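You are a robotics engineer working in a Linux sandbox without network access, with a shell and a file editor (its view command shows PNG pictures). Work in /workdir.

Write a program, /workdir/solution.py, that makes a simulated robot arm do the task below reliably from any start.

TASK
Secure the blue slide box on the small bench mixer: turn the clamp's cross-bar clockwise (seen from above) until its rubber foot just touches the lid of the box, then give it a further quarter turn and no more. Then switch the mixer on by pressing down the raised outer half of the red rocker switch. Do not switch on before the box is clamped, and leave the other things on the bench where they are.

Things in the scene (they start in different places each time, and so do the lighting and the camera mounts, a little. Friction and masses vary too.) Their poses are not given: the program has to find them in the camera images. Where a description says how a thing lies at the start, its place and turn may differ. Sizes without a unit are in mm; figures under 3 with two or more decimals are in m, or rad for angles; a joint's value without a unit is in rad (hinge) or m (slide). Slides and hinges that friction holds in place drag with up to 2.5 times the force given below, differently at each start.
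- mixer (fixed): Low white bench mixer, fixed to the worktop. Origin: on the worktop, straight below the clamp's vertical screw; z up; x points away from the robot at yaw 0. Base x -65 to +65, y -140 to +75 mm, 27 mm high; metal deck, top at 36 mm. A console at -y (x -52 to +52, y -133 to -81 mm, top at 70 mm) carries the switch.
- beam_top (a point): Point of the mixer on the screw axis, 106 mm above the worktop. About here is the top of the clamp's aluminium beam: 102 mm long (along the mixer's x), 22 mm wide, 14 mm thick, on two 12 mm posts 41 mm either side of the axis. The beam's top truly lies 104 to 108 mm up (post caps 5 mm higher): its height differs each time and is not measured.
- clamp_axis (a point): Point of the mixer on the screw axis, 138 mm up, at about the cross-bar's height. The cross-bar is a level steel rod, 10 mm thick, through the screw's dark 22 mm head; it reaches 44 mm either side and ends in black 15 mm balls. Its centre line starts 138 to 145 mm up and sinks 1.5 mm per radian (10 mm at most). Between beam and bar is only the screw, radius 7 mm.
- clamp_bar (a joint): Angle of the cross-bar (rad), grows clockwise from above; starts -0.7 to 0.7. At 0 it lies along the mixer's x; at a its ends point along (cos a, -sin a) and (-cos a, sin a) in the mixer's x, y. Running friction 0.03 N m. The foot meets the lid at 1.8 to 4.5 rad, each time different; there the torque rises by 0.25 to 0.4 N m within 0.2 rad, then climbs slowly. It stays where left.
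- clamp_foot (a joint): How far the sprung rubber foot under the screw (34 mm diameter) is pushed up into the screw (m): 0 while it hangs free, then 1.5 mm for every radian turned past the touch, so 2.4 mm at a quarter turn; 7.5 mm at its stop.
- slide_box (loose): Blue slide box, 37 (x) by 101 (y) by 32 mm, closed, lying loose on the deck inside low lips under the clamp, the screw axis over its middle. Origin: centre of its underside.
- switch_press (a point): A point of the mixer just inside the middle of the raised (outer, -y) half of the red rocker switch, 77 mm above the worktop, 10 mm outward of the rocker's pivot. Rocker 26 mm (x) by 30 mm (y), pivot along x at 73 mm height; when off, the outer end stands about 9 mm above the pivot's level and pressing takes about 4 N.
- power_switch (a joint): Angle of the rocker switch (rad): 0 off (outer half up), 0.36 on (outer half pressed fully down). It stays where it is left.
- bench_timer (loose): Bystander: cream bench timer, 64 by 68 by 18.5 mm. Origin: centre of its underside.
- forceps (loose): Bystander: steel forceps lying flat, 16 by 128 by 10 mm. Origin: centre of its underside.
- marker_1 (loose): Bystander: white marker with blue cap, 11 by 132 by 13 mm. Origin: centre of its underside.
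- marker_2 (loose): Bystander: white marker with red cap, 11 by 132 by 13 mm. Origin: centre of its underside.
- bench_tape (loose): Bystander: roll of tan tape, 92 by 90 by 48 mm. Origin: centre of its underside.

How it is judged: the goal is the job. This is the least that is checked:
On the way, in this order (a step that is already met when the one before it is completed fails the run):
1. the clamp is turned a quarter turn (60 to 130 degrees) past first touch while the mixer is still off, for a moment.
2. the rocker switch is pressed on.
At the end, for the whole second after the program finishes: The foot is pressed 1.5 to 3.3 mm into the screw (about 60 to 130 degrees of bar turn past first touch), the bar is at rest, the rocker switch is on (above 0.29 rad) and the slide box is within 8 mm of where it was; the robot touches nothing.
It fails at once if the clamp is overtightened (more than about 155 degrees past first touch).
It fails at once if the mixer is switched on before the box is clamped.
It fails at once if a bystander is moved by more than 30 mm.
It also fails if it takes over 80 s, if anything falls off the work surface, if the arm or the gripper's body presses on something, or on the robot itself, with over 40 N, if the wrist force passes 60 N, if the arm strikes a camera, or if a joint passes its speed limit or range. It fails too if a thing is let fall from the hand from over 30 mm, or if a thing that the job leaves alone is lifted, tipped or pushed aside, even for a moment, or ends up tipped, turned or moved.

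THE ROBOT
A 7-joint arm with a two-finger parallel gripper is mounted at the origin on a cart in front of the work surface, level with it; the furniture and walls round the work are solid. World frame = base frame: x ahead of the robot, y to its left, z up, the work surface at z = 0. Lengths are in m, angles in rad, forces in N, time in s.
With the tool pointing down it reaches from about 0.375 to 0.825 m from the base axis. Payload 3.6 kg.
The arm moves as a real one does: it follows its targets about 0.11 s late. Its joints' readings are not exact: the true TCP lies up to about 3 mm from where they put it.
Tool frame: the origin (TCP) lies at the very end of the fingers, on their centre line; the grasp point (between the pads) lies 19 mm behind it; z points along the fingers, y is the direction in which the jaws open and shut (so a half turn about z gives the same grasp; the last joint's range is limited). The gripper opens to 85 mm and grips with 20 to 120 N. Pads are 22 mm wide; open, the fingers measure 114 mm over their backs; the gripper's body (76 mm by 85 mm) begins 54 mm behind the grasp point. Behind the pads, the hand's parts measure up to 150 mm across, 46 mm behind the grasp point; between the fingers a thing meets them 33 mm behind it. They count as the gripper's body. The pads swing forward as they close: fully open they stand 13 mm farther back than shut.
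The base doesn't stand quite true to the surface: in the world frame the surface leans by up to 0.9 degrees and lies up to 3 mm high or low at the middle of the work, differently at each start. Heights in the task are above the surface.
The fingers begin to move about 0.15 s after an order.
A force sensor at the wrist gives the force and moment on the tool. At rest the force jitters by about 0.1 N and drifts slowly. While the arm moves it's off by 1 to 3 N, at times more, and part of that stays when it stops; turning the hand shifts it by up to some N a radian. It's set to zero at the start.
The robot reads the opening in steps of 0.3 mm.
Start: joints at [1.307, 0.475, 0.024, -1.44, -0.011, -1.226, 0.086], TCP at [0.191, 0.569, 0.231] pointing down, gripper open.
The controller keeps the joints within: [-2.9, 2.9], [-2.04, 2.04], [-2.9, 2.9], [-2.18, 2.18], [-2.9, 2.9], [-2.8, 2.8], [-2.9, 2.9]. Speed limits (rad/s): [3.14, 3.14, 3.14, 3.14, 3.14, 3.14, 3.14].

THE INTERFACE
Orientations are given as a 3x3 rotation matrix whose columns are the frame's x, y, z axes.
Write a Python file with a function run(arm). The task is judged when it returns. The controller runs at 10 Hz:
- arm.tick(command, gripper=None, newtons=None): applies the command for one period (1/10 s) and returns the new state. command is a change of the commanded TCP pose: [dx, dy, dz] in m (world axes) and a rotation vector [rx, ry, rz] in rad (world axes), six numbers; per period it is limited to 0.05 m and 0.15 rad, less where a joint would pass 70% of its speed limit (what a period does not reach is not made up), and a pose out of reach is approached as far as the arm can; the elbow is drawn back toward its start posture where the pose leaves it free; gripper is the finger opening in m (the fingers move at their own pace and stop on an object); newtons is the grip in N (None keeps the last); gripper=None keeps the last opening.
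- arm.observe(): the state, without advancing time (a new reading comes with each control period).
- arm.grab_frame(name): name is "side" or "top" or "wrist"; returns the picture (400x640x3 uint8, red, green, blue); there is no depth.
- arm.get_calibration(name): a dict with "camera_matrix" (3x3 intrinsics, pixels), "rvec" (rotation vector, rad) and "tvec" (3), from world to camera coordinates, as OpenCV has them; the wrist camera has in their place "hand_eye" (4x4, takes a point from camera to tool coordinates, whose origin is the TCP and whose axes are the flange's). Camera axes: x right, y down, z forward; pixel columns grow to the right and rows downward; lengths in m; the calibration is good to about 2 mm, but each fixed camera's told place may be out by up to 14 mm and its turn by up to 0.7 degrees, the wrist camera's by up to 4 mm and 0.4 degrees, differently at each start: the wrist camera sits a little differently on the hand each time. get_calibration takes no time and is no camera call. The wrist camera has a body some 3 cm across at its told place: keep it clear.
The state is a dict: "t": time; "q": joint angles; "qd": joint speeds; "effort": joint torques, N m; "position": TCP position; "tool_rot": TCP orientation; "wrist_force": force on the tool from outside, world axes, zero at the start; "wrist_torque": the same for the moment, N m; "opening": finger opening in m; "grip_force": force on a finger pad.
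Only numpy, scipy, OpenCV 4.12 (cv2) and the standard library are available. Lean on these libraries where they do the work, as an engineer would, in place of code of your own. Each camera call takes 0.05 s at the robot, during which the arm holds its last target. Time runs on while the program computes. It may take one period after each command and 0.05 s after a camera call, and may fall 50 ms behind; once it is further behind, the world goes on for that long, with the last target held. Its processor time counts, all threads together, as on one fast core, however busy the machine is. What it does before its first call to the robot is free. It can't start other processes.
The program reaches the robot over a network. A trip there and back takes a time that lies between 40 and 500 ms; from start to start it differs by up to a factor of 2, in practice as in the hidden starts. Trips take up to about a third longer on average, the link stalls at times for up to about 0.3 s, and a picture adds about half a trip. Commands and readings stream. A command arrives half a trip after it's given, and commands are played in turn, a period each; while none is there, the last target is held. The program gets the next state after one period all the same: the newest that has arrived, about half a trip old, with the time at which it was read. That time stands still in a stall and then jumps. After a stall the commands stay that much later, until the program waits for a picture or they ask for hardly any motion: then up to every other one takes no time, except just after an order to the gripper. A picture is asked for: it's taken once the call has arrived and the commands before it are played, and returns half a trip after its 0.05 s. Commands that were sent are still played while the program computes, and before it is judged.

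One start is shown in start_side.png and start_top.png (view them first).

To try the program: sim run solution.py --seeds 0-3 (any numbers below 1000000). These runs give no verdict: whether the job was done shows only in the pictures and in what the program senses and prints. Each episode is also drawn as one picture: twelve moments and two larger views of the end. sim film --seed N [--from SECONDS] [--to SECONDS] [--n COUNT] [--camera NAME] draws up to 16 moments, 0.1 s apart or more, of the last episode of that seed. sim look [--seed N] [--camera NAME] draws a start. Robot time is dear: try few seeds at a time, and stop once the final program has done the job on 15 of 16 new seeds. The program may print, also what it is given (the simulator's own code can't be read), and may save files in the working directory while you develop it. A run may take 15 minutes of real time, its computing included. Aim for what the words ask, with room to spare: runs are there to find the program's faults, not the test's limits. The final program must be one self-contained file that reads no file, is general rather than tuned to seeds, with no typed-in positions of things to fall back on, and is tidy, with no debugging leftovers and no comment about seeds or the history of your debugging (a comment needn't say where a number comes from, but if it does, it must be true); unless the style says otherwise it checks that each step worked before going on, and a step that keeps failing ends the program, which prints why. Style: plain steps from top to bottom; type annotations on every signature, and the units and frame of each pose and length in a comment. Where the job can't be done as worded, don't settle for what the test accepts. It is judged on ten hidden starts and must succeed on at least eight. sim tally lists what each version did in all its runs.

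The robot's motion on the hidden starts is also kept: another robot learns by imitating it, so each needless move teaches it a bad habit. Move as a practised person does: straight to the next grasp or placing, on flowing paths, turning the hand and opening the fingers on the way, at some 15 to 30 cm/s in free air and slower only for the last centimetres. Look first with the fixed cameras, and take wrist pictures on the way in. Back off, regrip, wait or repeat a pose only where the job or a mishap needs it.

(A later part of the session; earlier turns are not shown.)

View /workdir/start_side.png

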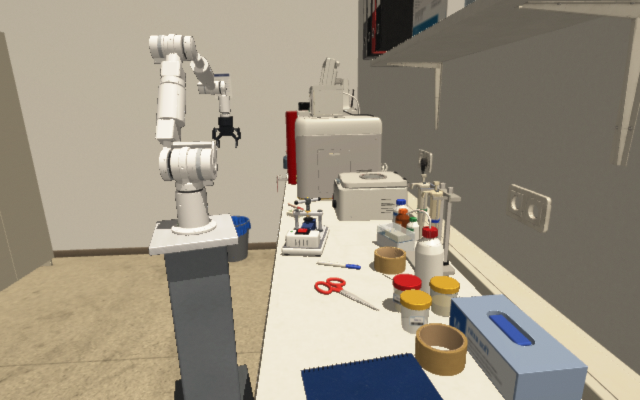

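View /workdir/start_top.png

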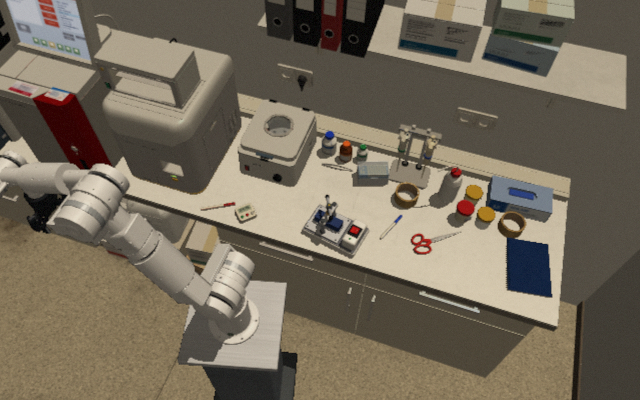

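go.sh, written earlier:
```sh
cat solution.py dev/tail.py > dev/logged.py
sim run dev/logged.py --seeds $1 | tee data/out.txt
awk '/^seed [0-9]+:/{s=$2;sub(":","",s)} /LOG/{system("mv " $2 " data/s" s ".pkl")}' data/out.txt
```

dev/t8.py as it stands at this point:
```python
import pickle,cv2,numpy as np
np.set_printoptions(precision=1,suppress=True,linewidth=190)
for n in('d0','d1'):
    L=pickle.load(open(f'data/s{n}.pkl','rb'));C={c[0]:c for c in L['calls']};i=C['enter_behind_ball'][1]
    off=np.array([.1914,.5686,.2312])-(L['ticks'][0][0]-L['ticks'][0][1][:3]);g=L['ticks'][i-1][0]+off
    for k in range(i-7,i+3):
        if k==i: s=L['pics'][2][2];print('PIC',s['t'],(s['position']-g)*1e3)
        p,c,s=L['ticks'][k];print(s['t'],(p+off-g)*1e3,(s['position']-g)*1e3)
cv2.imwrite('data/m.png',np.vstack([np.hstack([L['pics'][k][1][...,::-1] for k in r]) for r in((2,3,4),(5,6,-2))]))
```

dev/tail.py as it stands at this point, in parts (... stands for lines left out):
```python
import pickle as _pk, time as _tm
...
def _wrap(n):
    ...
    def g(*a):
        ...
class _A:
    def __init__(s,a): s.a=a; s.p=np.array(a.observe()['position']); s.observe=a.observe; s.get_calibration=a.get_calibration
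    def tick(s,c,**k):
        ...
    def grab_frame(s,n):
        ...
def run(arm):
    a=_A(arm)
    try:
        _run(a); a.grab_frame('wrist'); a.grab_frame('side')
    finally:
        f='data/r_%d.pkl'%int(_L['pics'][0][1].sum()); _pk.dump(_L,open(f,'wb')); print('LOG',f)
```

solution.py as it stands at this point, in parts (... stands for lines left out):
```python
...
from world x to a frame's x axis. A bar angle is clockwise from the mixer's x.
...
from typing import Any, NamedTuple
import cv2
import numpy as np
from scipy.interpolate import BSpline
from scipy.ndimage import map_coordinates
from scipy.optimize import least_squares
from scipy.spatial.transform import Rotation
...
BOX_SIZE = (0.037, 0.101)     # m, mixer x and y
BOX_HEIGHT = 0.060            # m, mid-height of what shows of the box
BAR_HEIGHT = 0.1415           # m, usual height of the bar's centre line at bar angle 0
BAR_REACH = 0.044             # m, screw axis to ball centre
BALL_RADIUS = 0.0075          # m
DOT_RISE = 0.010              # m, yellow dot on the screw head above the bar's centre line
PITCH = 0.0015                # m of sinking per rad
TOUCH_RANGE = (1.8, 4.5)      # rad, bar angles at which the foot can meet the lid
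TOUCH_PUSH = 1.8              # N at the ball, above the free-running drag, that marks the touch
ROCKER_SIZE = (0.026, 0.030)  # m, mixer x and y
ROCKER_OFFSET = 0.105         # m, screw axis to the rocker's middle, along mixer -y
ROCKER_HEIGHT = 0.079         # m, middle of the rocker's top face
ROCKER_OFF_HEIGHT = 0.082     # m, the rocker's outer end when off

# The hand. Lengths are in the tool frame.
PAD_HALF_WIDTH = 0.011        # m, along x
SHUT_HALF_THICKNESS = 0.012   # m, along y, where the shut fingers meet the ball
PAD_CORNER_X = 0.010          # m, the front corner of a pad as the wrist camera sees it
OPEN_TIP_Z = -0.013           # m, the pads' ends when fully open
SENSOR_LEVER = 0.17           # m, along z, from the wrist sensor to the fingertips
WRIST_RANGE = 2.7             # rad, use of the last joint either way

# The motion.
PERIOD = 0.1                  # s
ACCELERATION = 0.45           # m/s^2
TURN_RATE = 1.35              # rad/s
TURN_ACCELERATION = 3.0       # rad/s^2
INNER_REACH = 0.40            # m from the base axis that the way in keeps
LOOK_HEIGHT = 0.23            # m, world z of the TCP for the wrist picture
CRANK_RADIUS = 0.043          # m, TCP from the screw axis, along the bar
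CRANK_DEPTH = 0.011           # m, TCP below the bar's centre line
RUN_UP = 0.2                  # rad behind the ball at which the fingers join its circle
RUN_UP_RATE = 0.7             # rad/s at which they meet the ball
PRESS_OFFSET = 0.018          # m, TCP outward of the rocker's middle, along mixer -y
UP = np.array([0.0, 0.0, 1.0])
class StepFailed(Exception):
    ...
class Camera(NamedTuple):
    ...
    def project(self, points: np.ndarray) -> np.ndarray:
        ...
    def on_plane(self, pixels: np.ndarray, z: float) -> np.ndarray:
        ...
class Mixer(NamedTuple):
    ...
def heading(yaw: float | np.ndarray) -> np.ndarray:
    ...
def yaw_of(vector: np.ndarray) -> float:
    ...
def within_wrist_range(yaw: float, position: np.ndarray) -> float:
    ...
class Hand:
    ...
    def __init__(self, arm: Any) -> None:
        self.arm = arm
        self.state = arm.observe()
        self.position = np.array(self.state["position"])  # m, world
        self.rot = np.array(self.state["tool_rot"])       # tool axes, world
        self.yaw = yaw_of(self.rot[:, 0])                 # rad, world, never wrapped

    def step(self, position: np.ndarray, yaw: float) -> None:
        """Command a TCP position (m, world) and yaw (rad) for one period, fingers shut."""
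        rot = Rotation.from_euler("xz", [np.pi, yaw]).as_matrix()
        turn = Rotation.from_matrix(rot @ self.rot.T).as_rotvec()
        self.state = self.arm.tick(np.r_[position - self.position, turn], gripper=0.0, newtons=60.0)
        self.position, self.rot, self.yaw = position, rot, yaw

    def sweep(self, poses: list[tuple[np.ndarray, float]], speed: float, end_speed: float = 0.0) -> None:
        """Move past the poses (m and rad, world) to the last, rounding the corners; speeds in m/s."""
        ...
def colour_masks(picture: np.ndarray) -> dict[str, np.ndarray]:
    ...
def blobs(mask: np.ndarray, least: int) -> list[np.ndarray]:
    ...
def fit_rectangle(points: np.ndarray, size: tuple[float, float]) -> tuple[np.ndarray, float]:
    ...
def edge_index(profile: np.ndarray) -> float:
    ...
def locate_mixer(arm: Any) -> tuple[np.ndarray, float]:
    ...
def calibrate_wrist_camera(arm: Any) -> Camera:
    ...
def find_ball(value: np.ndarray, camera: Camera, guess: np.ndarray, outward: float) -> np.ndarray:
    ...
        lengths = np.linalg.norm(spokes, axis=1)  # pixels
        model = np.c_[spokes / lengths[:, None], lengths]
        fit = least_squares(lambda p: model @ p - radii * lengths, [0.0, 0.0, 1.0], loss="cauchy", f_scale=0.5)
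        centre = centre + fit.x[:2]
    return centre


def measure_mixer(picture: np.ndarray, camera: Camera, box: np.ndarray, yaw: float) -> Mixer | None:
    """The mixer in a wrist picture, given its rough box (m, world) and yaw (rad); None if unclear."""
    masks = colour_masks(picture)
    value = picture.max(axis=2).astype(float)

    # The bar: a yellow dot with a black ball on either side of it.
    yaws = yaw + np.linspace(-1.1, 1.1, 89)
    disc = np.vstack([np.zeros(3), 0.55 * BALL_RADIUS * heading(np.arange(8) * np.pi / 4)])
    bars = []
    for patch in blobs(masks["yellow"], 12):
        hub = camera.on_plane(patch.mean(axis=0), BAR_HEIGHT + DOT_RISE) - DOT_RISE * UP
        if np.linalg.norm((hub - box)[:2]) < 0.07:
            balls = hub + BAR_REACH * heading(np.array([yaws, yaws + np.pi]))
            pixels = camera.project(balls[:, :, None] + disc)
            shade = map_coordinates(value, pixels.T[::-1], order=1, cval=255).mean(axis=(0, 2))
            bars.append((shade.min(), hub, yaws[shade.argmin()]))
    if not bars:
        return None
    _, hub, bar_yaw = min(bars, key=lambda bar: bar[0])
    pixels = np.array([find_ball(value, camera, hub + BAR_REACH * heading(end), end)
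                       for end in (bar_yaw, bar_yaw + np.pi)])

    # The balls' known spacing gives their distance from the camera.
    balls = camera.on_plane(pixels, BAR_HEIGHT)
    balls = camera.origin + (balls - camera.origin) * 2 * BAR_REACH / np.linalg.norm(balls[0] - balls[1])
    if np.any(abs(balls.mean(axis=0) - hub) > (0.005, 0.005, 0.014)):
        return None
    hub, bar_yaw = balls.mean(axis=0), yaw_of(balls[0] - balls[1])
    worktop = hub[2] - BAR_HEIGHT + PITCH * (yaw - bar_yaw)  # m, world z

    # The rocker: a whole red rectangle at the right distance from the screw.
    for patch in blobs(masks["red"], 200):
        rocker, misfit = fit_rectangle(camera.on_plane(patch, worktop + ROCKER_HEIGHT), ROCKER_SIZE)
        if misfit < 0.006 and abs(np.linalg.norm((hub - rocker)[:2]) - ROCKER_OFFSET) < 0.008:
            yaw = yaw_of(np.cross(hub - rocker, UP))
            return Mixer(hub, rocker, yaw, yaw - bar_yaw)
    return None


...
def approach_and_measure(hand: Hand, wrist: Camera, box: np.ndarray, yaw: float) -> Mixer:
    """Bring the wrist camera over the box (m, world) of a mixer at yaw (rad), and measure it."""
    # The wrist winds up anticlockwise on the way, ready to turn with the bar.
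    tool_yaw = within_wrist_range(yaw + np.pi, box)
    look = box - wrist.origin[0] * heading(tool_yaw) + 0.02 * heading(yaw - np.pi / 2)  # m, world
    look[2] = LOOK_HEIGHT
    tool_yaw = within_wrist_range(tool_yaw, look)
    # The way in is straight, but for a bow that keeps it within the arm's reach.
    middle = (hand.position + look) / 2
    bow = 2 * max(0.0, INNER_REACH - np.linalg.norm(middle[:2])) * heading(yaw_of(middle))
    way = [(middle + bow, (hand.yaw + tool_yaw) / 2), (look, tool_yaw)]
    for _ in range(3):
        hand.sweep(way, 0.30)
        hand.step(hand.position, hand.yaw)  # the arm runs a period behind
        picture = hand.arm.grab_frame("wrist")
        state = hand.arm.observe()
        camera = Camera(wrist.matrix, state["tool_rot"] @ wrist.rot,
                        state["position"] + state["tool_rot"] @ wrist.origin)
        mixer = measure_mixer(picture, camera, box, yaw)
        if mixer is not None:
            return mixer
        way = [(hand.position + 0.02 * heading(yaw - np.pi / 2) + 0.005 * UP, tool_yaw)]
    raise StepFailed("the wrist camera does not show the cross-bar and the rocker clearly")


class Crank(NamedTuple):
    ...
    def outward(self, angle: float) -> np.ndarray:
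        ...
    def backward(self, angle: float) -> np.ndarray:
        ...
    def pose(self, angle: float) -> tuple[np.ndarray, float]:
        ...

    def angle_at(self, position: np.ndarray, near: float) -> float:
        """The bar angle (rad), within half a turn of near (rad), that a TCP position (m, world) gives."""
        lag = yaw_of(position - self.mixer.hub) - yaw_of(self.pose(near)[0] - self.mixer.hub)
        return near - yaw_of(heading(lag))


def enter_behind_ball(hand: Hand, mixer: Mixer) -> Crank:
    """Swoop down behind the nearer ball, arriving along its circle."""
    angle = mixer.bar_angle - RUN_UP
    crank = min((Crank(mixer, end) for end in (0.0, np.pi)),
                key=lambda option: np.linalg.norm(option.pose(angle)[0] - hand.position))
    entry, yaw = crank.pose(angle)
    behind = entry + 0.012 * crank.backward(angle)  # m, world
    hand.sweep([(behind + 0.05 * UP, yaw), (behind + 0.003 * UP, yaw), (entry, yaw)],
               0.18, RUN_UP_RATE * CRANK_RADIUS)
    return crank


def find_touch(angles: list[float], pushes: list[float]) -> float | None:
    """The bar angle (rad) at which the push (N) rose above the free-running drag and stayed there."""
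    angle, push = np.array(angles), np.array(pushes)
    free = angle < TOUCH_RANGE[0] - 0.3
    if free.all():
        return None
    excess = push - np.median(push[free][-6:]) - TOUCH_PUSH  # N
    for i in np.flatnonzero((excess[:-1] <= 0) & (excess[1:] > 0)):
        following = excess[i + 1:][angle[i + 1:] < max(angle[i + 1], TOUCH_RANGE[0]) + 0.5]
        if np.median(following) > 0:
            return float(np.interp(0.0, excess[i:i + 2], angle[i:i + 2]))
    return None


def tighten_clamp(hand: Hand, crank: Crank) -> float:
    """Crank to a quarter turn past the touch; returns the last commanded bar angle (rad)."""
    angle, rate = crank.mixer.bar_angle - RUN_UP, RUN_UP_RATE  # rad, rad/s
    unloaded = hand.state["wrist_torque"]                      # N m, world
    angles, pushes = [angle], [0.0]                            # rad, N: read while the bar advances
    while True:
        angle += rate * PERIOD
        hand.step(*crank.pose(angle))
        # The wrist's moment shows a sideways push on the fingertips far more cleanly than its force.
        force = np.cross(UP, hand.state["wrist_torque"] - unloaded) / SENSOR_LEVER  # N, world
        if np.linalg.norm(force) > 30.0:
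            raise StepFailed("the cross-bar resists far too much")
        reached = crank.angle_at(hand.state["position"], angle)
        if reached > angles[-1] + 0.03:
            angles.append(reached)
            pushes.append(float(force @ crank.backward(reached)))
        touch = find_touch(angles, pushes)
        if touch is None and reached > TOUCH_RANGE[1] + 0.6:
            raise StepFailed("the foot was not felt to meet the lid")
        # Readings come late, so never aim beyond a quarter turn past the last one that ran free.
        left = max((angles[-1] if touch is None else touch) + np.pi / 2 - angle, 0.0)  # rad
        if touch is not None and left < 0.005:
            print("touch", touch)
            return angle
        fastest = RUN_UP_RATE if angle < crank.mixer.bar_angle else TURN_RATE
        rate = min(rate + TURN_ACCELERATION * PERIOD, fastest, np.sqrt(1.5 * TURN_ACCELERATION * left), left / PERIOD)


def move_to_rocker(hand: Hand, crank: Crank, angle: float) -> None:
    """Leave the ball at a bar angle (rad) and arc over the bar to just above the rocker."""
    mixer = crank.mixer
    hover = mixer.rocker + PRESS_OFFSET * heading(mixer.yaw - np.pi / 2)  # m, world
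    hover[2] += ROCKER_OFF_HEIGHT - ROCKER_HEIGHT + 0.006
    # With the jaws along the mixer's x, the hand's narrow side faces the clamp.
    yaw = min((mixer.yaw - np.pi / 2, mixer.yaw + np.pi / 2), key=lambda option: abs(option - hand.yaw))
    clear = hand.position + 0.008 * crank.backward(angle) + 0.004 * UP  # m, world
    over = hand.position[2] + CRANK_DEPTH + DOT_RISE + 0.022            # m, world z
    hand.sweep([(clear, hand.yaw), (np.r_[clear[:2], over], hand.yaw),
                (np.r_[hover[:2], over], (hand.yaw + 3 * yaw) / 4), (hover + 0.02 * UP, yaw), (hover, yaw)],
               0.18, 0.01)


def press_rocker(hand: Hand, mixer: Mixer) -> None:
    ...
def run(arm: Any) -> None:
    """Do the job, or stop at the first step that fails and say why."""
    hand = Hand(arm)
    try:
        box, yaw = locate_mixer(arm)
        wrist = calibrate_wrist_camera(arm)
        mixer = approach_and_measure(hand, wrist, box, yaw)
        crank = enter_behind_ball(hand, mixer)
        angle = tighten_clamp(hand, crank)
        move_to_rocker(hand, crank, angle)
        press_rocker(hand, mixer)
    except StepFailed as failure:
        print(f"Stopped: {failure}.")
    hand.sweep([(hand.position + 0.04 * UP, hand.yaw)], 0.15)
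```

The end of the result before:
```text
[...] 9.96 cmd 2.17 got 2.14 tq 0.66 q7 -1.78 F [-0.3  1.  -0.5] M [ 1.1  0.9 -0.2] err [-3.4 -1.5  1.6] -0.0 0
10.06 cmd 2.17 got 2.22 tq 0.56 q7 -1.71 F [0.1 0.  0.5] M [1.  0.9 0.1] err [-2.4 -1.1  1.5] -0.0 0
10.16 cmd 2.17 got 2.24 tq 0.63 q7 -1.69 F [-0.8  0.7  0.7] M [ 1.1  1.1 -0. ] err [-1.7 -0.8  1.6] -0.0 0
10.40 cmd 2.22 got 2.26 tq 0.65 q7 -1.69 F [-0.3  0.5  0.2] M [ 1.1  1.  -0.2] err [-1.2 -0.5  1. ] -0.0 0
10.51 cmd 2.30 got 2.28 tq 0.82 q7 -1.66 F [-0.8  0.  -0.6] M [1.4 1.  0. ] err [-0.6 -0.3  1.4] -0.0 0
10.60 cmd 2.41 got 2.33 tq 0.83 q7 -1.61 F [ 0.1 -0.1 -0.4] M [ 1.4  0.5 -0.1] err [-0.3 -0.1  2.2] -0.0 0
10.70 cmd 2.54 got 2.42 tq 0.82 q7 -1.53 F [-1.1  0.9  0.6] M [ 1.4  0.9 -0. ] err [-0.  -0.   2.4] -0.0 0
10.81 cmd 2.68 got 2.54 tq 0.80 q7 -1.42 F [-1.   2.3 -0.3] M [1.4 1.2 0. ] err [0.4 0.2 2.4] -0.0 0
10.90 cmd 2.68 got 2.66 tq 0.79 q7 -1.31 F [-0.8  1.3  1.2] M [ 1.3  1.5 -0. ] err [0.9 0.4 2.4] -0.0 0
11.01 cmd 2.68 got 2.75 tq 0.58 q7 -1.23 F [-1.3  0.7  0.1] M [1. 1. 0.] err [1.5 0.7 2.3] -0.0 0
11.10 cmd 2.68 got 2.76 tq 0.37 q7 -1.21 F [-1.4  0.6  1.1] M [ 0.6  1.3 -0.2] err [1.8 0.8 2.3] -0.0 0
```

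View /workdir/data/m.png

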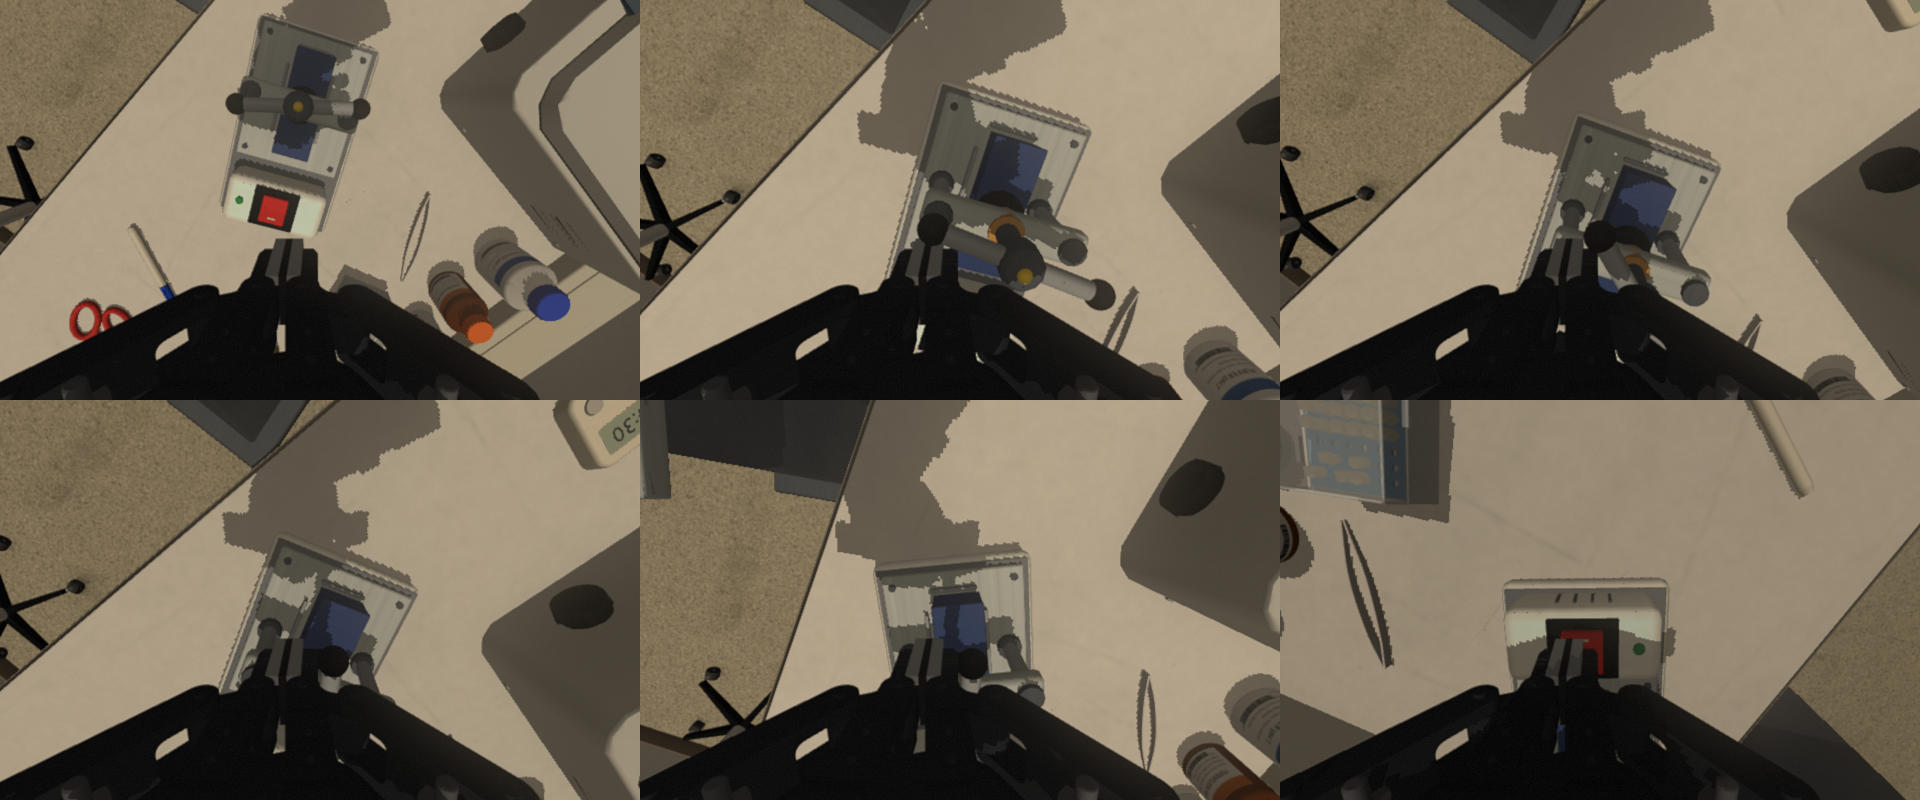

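```bash
cd /workdir; python3 - <<'E'
s=open('solution.py').read()
def rep(a,b):
    global s
    assert s.count(a)==1,a
    s=s.replace(a,b)
a=s.index("def find_touch")
s=s[:a]+'''def find_touch(angles: list[float], pushes: list[float]) -> tuple[float, float] | None:
    """The bar angle (rad) at which the push (N) rose past a level and stayed there, and that level (N)."""
    angle, push = np.array(angles), np.array(pushes)
    for i in np.flatnonzero(angle > TOUCH_RANGE[0] - 0.25):
        level = float(np.median(push[angle < angle[i] - 0.25][-6:])) + TOUCH_PUSH
        following = push[(angle >= angle[i]) & (angle < angle[i] + 0.6)]
        if push[i] > level and np.mean(following > level) > 0.7:
            return float(np.interp(level, [min(push[i - 1], level), push[i]], angle[i - 1:i + 1])), level
    return None


def tighten_clamp(hand: Hand, crank: Crank, unloaded: np.ndarray) -> float:
    """Crank to a quarter turn past the touch and return that bar angle (rad).

    unloaded is the wrist's moment (N m, world) with nothing touching the hand.
    """
    angle, rate = crank.mixer.bar_angle - RUN_UP, RUN_UP_RATE  # rad, rad/s: commanded
    angles, pushes = [angle], [0.0]                            # rad, N: read while the bar advances
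    for _ in range(250):
        angle += rate * PERIOD
        hand.step(*crank.pose(angle))
        reached = crank.angle_at(hand.state["position"], angle)
        if angles[-1] + 0.03 < reached < angle + 0.1:
            # The wrist's moment shows a sideways push on the fingertips far more cleanly than its force.
            force = np.cross(UP, hand.state["wrist_torque"] - unloaded) / SENSOR_LEVER  # N, world
            angles.append(reached)
            pushes.append(float(force @ crank.backward(reached)))

        # Readings come late: until the touch is felt, assume that it comes right after the newest.
        touch, level = find_touch(angles, pushes) or (angles[-1], None)
        left = max(touch + np.pi / 2 - angle, 0.0)  # rad
        if touch > TOUCH_RANGE[1] + 0.5:
            raise StepFailed("the foot was not felt to meet the lid")
        if level is not None and left < 0.005 and angles[-1] > touch + np.pi / 3:
            if np.median(pushes[-3:]) < level:
                raise StepFailed("the clamp went slack, or the fingers lost the bar, in the quarter turn")
            print(f"Clamped: touch felt at bar angle {touch:.2f} rad, turned on to {angle:.2f} rad.")
            return angle
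        fastest = RUN_UP_RATE if angle < crank.mixer.bar_angle else TURN_RATE
        rate = min(rate + TURN_ACCELERATION * PERIOD, fastest,
                   np.sqrt(1.5 * TURN_ACCELERATION * left), left / PERIOD)
    raise StepFailed("the cross-bar does not turn")


def move_to_rocker(hand: Hand, crank: Crank, angle: float) -> None:
    """Leave the ball at a bar angle (rad) and arc over the bar to just above the rocker's outer half."""
    # With the jaws along the mixer's x, the hand's narrow side faces the clamp.
    yaw = crank.mixer.yaw - np.pi / 2
    hover = crank.mixer.rocker + PRESS_OFFSET * heading(yaw) + (ROCKER_RISE + 0.004) * UP  # m, world
    clear = hand.position + 0.008 * crank.backward(angle) + 0.004 * UP                     # m, world
    over = hand.position[2] + CRANK_DEPTH + DOT_RISE + 0.022                               # m, world z
    hand.sweep([(clear, hand.yaw), (np.r_[clear[:2], over], hand.yaw),
                (np.r_[hover[:2], over], (hand.yaw + 3 * yaw) / 4), (hover + 0.02 * UP, yaw), (hover, yaw)],
               NEAR_SPEED, PRESS_SPEED)


def press_to_stop(hand: Hand, top: float) -> float:
    """Press down on something expected at world z top (m); return how far it gave (m) before it held."""
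    heights, forces = [hand.state["position"][2]], [hand.state["wrist_force"][2]]  # m, N: world z
    contact = top + 0.003  # m, world z: the lowest that the TCP is known to be free
    for _ in range(60):
        # Readings come late: aim no deeper than the rocker's travel, or than a light squeeze on its stop.
        deepest = min(contact - ROCKER_TRAVEL - 0.0015, heights[-1] - 0.0025)  # m, world z
        drop = np.clip(hand.position[2] - deepest, 0.0, PRESS_SPEED * PERIOD)  # m
        hand.step(hand.position - drop * UP, hand.yaw)
        heights.append(hand.state["position"][2])
        forces.append(hand.state["wrist_force"][2])
        in_air = [force for height, force in zip(heights, forces) if height > top + 0.004] or forces[:1]
        load = forces[-1] - np.median(in_air[-4:])  # N
        if load < CONTACT_FORCE:
            contact = min(contact, heights[-1])
        elif load > STOP_FORCE:
            return float(contact - heights[-1])
        if heights[-1] < top - 0.015:
            break
    return 0.0


def press_rocker(hand: Hand, mixer: Mixer) -> None:
    """Press the rocker's outer half down until it has given its travel and rests on its stop."""
    hover = hand.position                   # m, world
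    for shift in (0.0, 0.004, -0.005):      # m, outward along mixer -y
        if shift:
            again = hover + shift * heading(hand.yaw)
            hand.sweep([(hover + 0.004 * UP, hand.yaw), (again + 0.004 * UP, hand.yaw), (again, hand.yaw)],
                       0.05, PRESS_SPEED)
        travel = press_to_stop(hand, mixer.rocker[2] + ROCKER_RISE)
        if travel > 0.75 * ROCKER_TRAVEL:
            print(f"Switched on: the rocker gave {travel * 1000:.1f} mm and met its stop.")
            return
    raise StepFailed("the rocker was not felt to tip over")


def run(arm: Any) -> None:
    """Do the job, or stop at the first step that fails and say why."""
    hand = Hand(arm)
    try:
        box, yaw = locate_mixer(arm)
        wrist = calibrate_wrist_camera(arm)
        mixer = approach_and_measure(hand, wrist, box, yaw)
        unloaded = arm.observe()["wrist_torque"]  # N m, world
        crank = enter_behind_ball(hand, mixer)
        angle = tighten_clamp(hand, crank, unloaded)
        move_to_rocker(hand, crank, angle)
        press_rocker(hand, mixer)
    except StepFailed as failure:
        print(f"Stopped: {failure}.")
    # Lift clear of whatever the fingers are on.
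    if hand.position[2] < LOOK_HEIGHT - 0.03:
        hand.force_limit = np.inf
        hand.sweep([(hand.position + 0.03 * UP, hand.yaw)], NEAR_SPEED)
'''
rep('''        self.yaw = yaw_of(self.rot[:, 0])                 # rad, world, never wrapped
''','''        self.yaw = yaw_of(self.rot[:, 0])                 # rad, world, never wrapped
        self.force_limit = 35.0                           # N at the wrist
''')
rep('''        self.position, self.rot, self.yaw = position, rot, yaw
''','''        self.position, self.rot, self.yaw = position, rot, yaw
        if np.linalg.norm(self.state["wrist_force"]) > self.force_limit:
            raise StepFailed("the hand met far more resistance than the job needs")
''')
rep('''        state = hand.arm.observe()
''','''        state = hand.arm.observe()
        hand.position = np.array(state["position"])  # the arm has settled on its target
''')
rep("ROCKER_OFF_HEIGHT = 0.082     # m, the rocker's outer end when off\n","""ROCKER_RISE = 0.002           # m, the rocker's outer end above that when off
ROCKER_TRAVEL = 0.005         # m that its outer end sinks from off to on
CONTACT_FORCE = 2.0           # N that shows the fingers are on the rocker
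STOP_FORCE = 13.0             # N, more than the rocker takes to move
""")
rep("ACCELERATION = 0.45 ","""TRAVEL_SPEED = 0.30           # m/s on the way to the mixer
NEAR_SPEED = 0.18             # m/s in free air near it
PRESS_SPEED = 0.012           # m/s onto the rocker
ACCELERATION = 0.45 """)
rep("hand.sweep(way, 0.30)","hand.sweep(way, TRAVEL_SPEED)")
open('solution.py','w').write(s)
E
cat > dev/sum.py <<'E'
import sys;sys.path.insert(0,'.')
from solution import *
import pickle
np.set_printoptions(precision=1,suppress=True,linewidth=190)
tiles=[]
for n in sys.argv[1:]:
  L=pickle.load(open(f'data/s{n}.pkl','rb'));C={c[0]:c for c in L['calls']}
  pic,cam,box,yaw=C['measure_mixer'][3];cam=Camera(*cam);im=cv2.resize(pic[:280,150:470,::-1],None,fx=1.5,fy=1.5);g=np.full((420,480,3),255,np.uint8)
  if 'enter_behind_ball' in C:
    m,e=C['enter_behind_ball'][4];m=Mixer(*m);cr=Crank(m,e);a=m.bar_angle
    for P in(m.hub,m.rocker,m.hub+.044*cr.outward(a),m.hub-.044*cr.outward(a)): cv2.circle(im,tuple(np.rint((cam.project(P)-[150,0]+.5)*1.5-.5).astype(int).tolist()),2,(0,255,0),-1)
    i0=C['enter_behind_ball'][2];i1=C['tighten_clamp'][2] if 'tighten_clamp' in C else 9999;M0=L['pics'][2][2]['wrist_torque'];pts=[];lag=0
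    for p,c,s in L['ticks'][i0:i1+8]:
      a=cr.angle_at(s['position'],a);f=np.cross(UP,s['wrist_torque']-M0)/.17;pts.append((a,f@cr.backward(a),f@cr.outward(a)))
    pts=np.array(pts);X=lambda a:int((a+1)*62);Y=lambda f:int(170-f*14)
    for k in range(7):cv2.line(g,(X(k),0),(X(k),250),(220,)*3)
    for k in(0,5,10):cv2.line(g,(0,Y(k)),(480,Y(k)),(220,)*3)
    for j,col in((2,(255,190,150)),(1,(0,0,0))):cv2.polylines(g,[np.array([(X(p[0]),Y(p[j])) for p in pts])],False,col)
    if 'tighten_clamp' in C: t=C['tighten_clamp'][4]-np.pi/2;cv2.line(g,(X(t),0),(X(t),250),(0,0,255))
    if 'move_to_rocker' in C:
      T=L['ticks'][C['move_to_rocker'][2]:]
      for k in range(70,91,5):cv2.line(g,((90-k)*22,260),((90-k)*22,420),(220,)*3)
      cv2.polylines(g,[np.array([(int((11-(s['position']-m.rocker)[2]*1e3)*22),int(400-s['wrist_force'][2]*6)) for _,_,s in T])],False,(0,120,0))
      fm=max(np.linalg.norm(s['wrist_torque']-M0)/.17 for _,_,s in L['ticks'][i1+8:C['move_to_rocker'][2]])
    else: fm=0;t=0
    fe=max(np.linalg.norm(s['wrist_torque']-M0)/.17 for _,_,s in L['ticks'][C['enter_behind_ball'][1]:i0+2])
    q=np.array([s['q'] for _,_,s in L['ticks']])
    print(n,'pics',len(L['pics'])-4,f"t1 {L['pics'][0][2]['t']:.2f} a0 {m.bar_angle:.2f} dyaw {m.yaw-yaw:.2f} hub",m.hub*1e3,'dbox',(m.hub-box)[:2]*1e3,f"off {np.linalg.norm((m.hub-m.rocker)[:2])*1e3:.1f} turned {np.degrees(pts[pts[:,1]>1.5,0].max()-t):.0f} q7 {q[:,6].min():.2f} {q[:,6].max():.2f} q4 {q[:,3].min():.2f} free {fe:.1f} {fm:.1f}")
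  cv2.putText(im,n,(5,25),0,.9,(255,0,255),2);tiles.append(np.hstack([im,g]))
if len(tiles)%2:tiles.append(tiles[0]*0)
cv2.imwrite('data/m.png',np.vstack([np.hstack(tiles[i:i+2]) for i in range(0,len(tiles),2)]))
E
bash dev/go.sh 2-7 | grep -v -e LOG -e drawn; python3 dev/sum.py 2 3 4 5 6 7
```

View /workdir/data/m.png

```text
seed 2: ran (15.64 s)
  peaks (forces smoothed over 0.04 s; joint_speed as a share of its limit): {'wrist_N': 20.2, 'joint_speed': 0.44}
  printed:
    Clamped: touch felt at bar angle 2.63 rad, turned on to 4.20 rad.
    Switched on: the rocker gave 5.4 mm and met its stop.
seed 3: ran (14.78 s)
  peaks (forces smoothed over 0.04 s; joint_speed as a share of its limit): {'wrist_N': 19.33, 'joint_speed': 0.46}
  printed:
    Clamped: touch felt at bar angle 3.40 rad, turned on to 4.97 rad.
    Switched on: the rocker gave 6.1 mm and met its stop.
seed 4: ran (15.91 s)
  peaks (forces smoothed over 0.04 s; joint_speed as a share of its limit): {'wrist_N': 24.03, 'joint_speed': 0.47}
  printed:
    Clamped: touch felt at bar angle 4.10 rad, turned on to 5.67 rad.
    Switched on: the rocker gave 5.2 mm and met its stop.
seed 5: ran (15.25 s)
  peaks (forces smoothed over 0.04 s; joint_speed as a share of its limit): {'wrist_N': 18.78, 'joint_speed': 0.48}
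  printed:
    Clamped: touch felt at bar angle 3.25 rad, turned on to 4.82 rad.
    Switched on: the rocker gave 6.7 mm and met its stop.
seed 6: ran (16.32 s)
  peaks (forces smoothed over 0.04 s; joint_speed as a share of its limit): {'wrist_N': 16.86, 'joint_speed': 0.49}
  printed:
    Clamped: touch felt at bar angle 3.80 rad, turned on to 5.37 rad.
    Switched on: the rocker gave 5.9 mm and met its stop.
seed 7: ran (14.9 s)
  peaks (forces smoothed over 0.04 s; joint_speed as a share of its limit): {'wrist_N': 21.02, 'joint_speed': 0.47}
  printed:
    Clamped: touch felt at bar angle 2.25 rad, turned on to 3.82 rad.
    Switched on: the rocker gave 5.8 mm and met its stop.
6 run
2 pics 1 t1 0.23 a0 -0.10 dyaw 0.01 hub [ 476.3 -331.1  137.7] dbox [-13.8   1. ] off 104.5 turned 81 q7 -2.67 1.39 q4 -1.92 free 1.0 1.2
3 pics 1 t1 0.11 a0 -0.09 dyaw 0.00 hub [ 469.5 -225.9  137.4] dbox [ 1.  13.4] off 106.1 turned 85 q7 -2.71 0.70 q4 -1.92 free 0.5 0.6
4 pics 1 t1 0.12 a0 -0.10 dyaw 0.02 hub [ 498.9 -293.1  143.4] dbox [23.2  7.1] off 106.3 turned 88 q7 -2.71 1.91 q4 -1.92 free 0.3 0.5
5 pics 1 t1 0.11 a0 -0.09 dyaw -0.01 hub [ 496.1 -185.9  138.9] dbox [11.  10.7] off 104.9 turned 87 q7 -2.73 1.15 q4 -1.92 free 0.7 0.9
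6 pics 1 t1 0.15 a0 -0.69 dyaw 0.04 hub [ 415.3 -186.2  145.2] dbox [-8.2  1.8] off 105.5 turned 86 q7 -2.70 1.49 q4 -2.06 free 0.3 1.2
7 pics 1 t1 0.13 a0 -0.34 dyaw 0.04 hub [ 481.3 -173.6  140.4] dbox [-14.5  -5.8] off 105.3 turned 77 q7 -2.68 1.06 q4 -1.92 free 0.6 1.2
```

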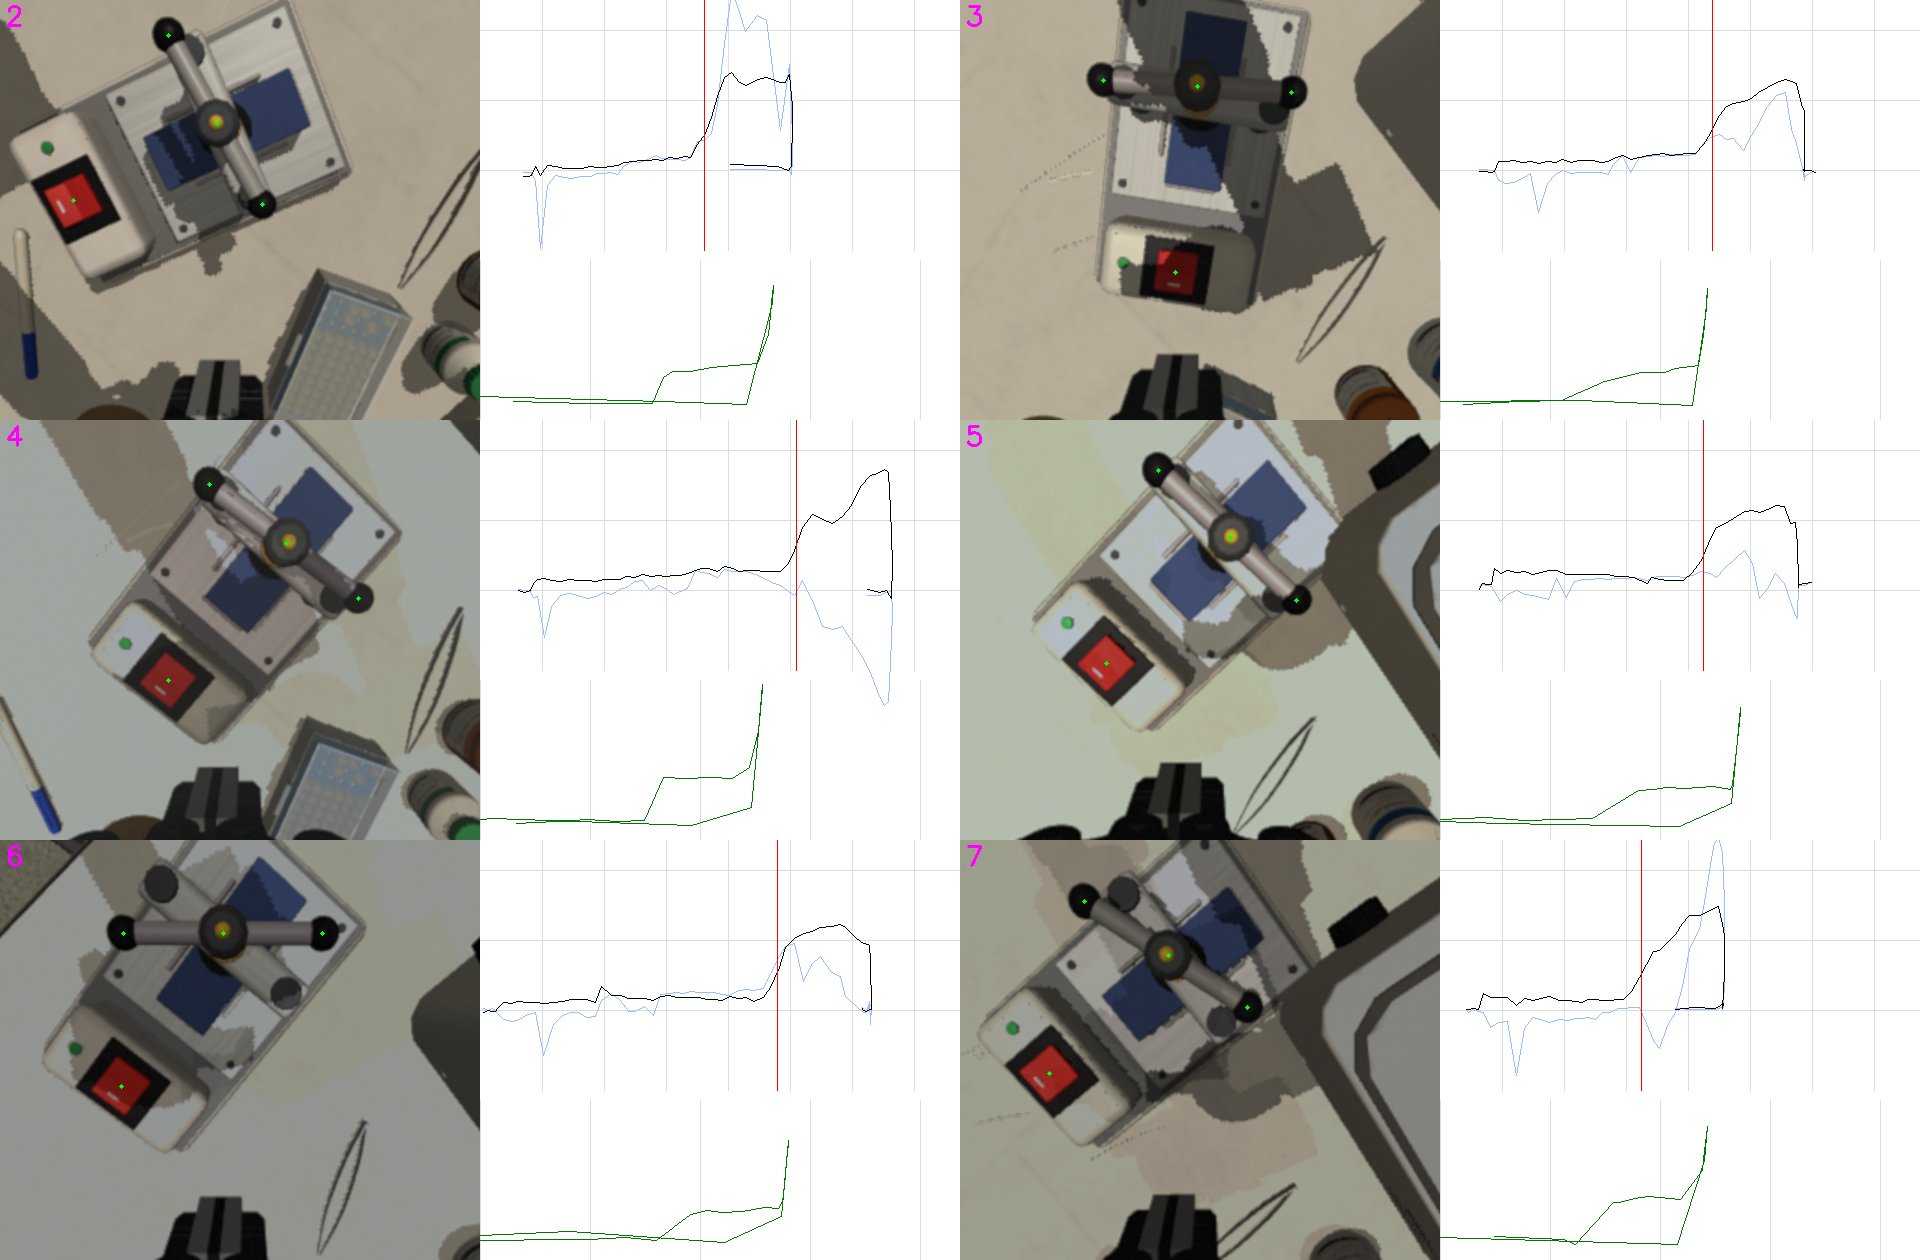

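```bash
cd /workdir; python3 - <<'E'
s=open('solution.py').read()
def rep(a,b):
    global s
    assert s.count(a)==1,a
    s=s.replace(a,b)
rep('''    look = box - wrist.origin[0] * heading(tool_yaw) + 0.02 * heading(yaw - np.pi / 2)  # m, world
''','''    # The camera stands a little ahead of the screw, unless the fingers would then hide the rocker.
    ahead = np.interp(np.sin(tool_yaw - yaw), (0.6, 1.0), (0.020, -0.008))  # m, along tool x
    look = box + (ahead - wrist.origin[0]) * heading(tool_yaw)              # m, world
''')
rep("LOOK_HEIGHT = 0.23 ","LOOK_HEIGHT = 0.245")
rep("way = [(hand.position + 0.02 * heading(yaw - np.pi / 2) + 0.005 * UP, tool_yaw)]","way = [(hand.position + 0.045 * UP, tool_yaw)]  # for a wider view")
rep('''                       for end in (bar_yaw, bar_yaw + np.pi)])
''','''                       for end in (bar_yaw, bar_yaw + np.pi)])
    if pixels[:, 1].min() < 10:  # a ball is cut by the picture's top edge
        return None
''')
rep("               0.18, RUN_UP_RATE","               NEAR_SPEED, RUN_UP_RATE")
open('solution.py','w').write(s)
t=open('dev/tail.py').read()
t=t.replace("_run(a); a.grab_frame('wrist')","""_run(a); n=len(_L['ticks']); m=Mixer(*[c for c in _L['calls'] if c[0]=='measure_mixer'][-1][4]); h=Hand(a)
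        h.sweep([(h.position+.1*UP,h.yaw),(m.hub-.05*heading(m.yaw)+.08*UP,m.yaw)],.2); h.step(h.position,h.yaw); del _L['ticks'][n:]
        a.grab_frame('wrist')""")
open('dev/tail.py','w').write(t)
E
cat > dev/t9.py <<'E'
import sys;sys.path.insert(0,'.')
from solution import *
import pickle
for n in sys.argv[1:]:
  L=pickle.load(open(f'data/s{n}.pkl','rb'));C={c[0]:c for c in L['calls']}
  m,e=C['enter_behind_ball'][4];m=Mixer(*m);cr=Crank(m,e);w=Camera(*C['calibrate_wrist_camera'][4]);A=C['tighten_clamp'][4]
  _,im,s=L['pics'][-2];cam=Camera(w.matrix,s['tool_rot']@w.rot,s['position']+s['tool_rot']@w.origin);z=m.hub[2]-PITCH*(A-m.bar_angle)
  hub=min((cam.on_plane(p.mean(0),z+DOT_RISE)-DOT_RISE*UP for p in blobs(colour_masks(im)['yellow'],12)),key=lambda h:np.linalg.norm(h-m.hub))
  v=im.max(2).astype(float);ys=m.yaw-A+np.linspace(-.4,.4,41);y=ys[sum(map_coordinates(cv2.blur(v,(13,13)),cam.project(hub+k*.044*heading(ys)).T[::-1],order=1) for k in(1,-1)).argmin()]
  b=[cam.on_plane(find_ball(v,cam,hub+.044*heading(k),k),z) for k in(y,y+np.pi)];fin=A+yaw_of(heading(m.yaw-yaw_of(b[0]-b[1])-A))
  a=m.bar_angle;P=[]
  for p,c,s in L['ticks'][C['tighten_clamp'][1]:C['tighten_clamp'][2]]:
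      a=cr.angle_at(s['position'],a);P.append((a,np.cross(UP,s['wrist_torque']-L['pics'][2][2]['wrist_torque'])@cr.backward(a)/.17))
  P=np.array(P);t=A-np.pi/2;P=P[(P[:,0]>t-1)&(P[:,0]<t+.2)]
  on=least_squares(lambda x:x[0]+x[1]*np.clip(P[:,0]-x[2],0,9)-P[:,1],[1,10,t-.2]).x[2]
  print(n,f'cmd {A:.2f} seen {fin:.2f} onset {on:.2f} past onset {np.degrees(fin-on):.0f} deg; yellow px',[len(p) for p in blobs(colour_masks(L['pics'][2][1][:250,220:400])['yellow'],5)])
E
bash dev/go.sh 7-12 | grep -v -e LOG -e drawn -e printed; python3 dev/sum.py 7 8 9 10 11 12;python3 dev/t9.py 7 8 9 10 11 12
```

View /workdir/data/m.png

```text
seed 7: ran (16.98 s)
  peaks (forces smoothed over 0.04 s; joint_speed as a share of its limit): {'wrist_N': 23.33, 'joint_speed': 0.47}
    Clamped: touch felt at bar angle 2.25 rad, turned on to 3.82 rad.
    Switched on: the rocker gave 6.1 mm and met its stop.
seed 8: ran (17.54 s)
  peaks (forces smoothed over 0.04 s; joint_speed as a share of its limit): {'wrist_N': 15.83, 'joint_speed': 0.48}
    Clamped: touch felt at bar angle 3.33 rad, turned on to 4.90 rad.
    Switched on: the rocker gave 6.1 mm and met its stop.
seed 9: ran (18.74 s)
  peaks (forces smoothed over 0.04 s; joint_speed as a share of its limit): {'wrist_N': 24.35, 'joint_speed': 0.46}
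    Clamped: touch felt at bar angle 4.28 rad, turned on to 5.85 rad.
    Switched on: the rocker gave 4.8 mm and met its stop.
seed 10: ran (19.2 s)
  peaks (forces smoothed over 0.04 s; joint_speed as a share of its limit): {'wrist_N': 20.39, 'joint_speed': 0.47}
    Clamped: touch felt at bar angle 3.95 rad, turned on to 5.52 rad.
    Switched on: the rocker gave 6.0 mm and met its stop.
seed 11: ran (16.22 s)
  peaks (forces smoothed over 0.04 s; joint_speed as a share of its limit): {'wrist_N': 15.66, 'joint_speed': 0.45}
    Clamped: touch felt at bar angle 2.41 rad, turned on to 3.98 rad.
    Switched on: the rocker gave 5.3 mm and met its stop.
seed 12: ran (17.82 s)
  peaks (forces smoothed over 0.04 s; joint_speed as a share of its limit): {'wrist_N': 19.66, 'joint_speed': 0.48}
    Clamped: touch felt at bar angle 3.81 rad, turned on to 5.38 rad.
    Switched on: the rocker gave 6.3 mm and met its stop.
6 run
7 pics 1 t1 0.13 a0 -0.34 dyaw 0.04 hub [ 481.8 -173.5  140.4] dbox [-14.   -5.7] off 105.2 turned 77 q7 -2.69 1.07 q4 -1.90 free 0.5 1.1
8 pics 1 t1 0.14 a0 -0.44 dyaw -0.03 hub [ 411.6 -172.9  141.1] dbox [ 2.2 12.9] off 105.6 turned 84 q7 -2.71 0.90 q4 -2.07 free 0.4 0.2
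9 pics 1 t1 0.11 a0 -0.70 dyaw -0.03 hub [ 436.1 -287.5  142.8] dbox [-12.1   2.5] off 105.0 turned 86 q7 -2.70 1.58 q4 -1.90 free 0.3 0.6
10 pics 1 t1 0.13 a0 0.09 dyaw 0.01 hub [ 399.9 -326.8  142.1] dbox [ 6.2 -5.5] off 105.1 turned 86 q7 -2.69 1.58 q4 -1.90 free 0.9 0.2
11 pics 1 t1 0.12 a0 0.23 dyaw 0.00 hub [ 426.5 -170.   135.8] dbox [28.6  1.5] off 105.7 turned 82 q7 -2.69 1.14 q4 -1.94 free 0.8 0.2
12 pics 1 t1 0.11 a0 -0.55 dyaw 0.02 hub [ 411.9 -244.9  142.8] dbox [-4.8 -5.4] off 106.2 turned 86 q7 -2.73 1.48 q4 -2.00 free 0.4 1.0
7 cmd 3.82 seen 3.60 onset 2.03 past onset 90 deg; yellow px [38, 73]
8 cmd 4.90 seen 4.82 onset 3.11 past onset 98 deg; yellow px [81]
9 cmd 5.85 seen 5.86 onset 4.07 past onset 103 deg; yellow px [67, 8]
10 cmd 5.52 seen 5.45 onset 3.62 past onset 105 deg; yellow px [76]
11 cmd 3.98 seen 3.83 onset 2.23 past onset 92 deg; yellow px [12, 66]
12 cmd 5.38 seen 5.37 onset 3.63 past onset 100 deg; yellow px [25, 71]
```

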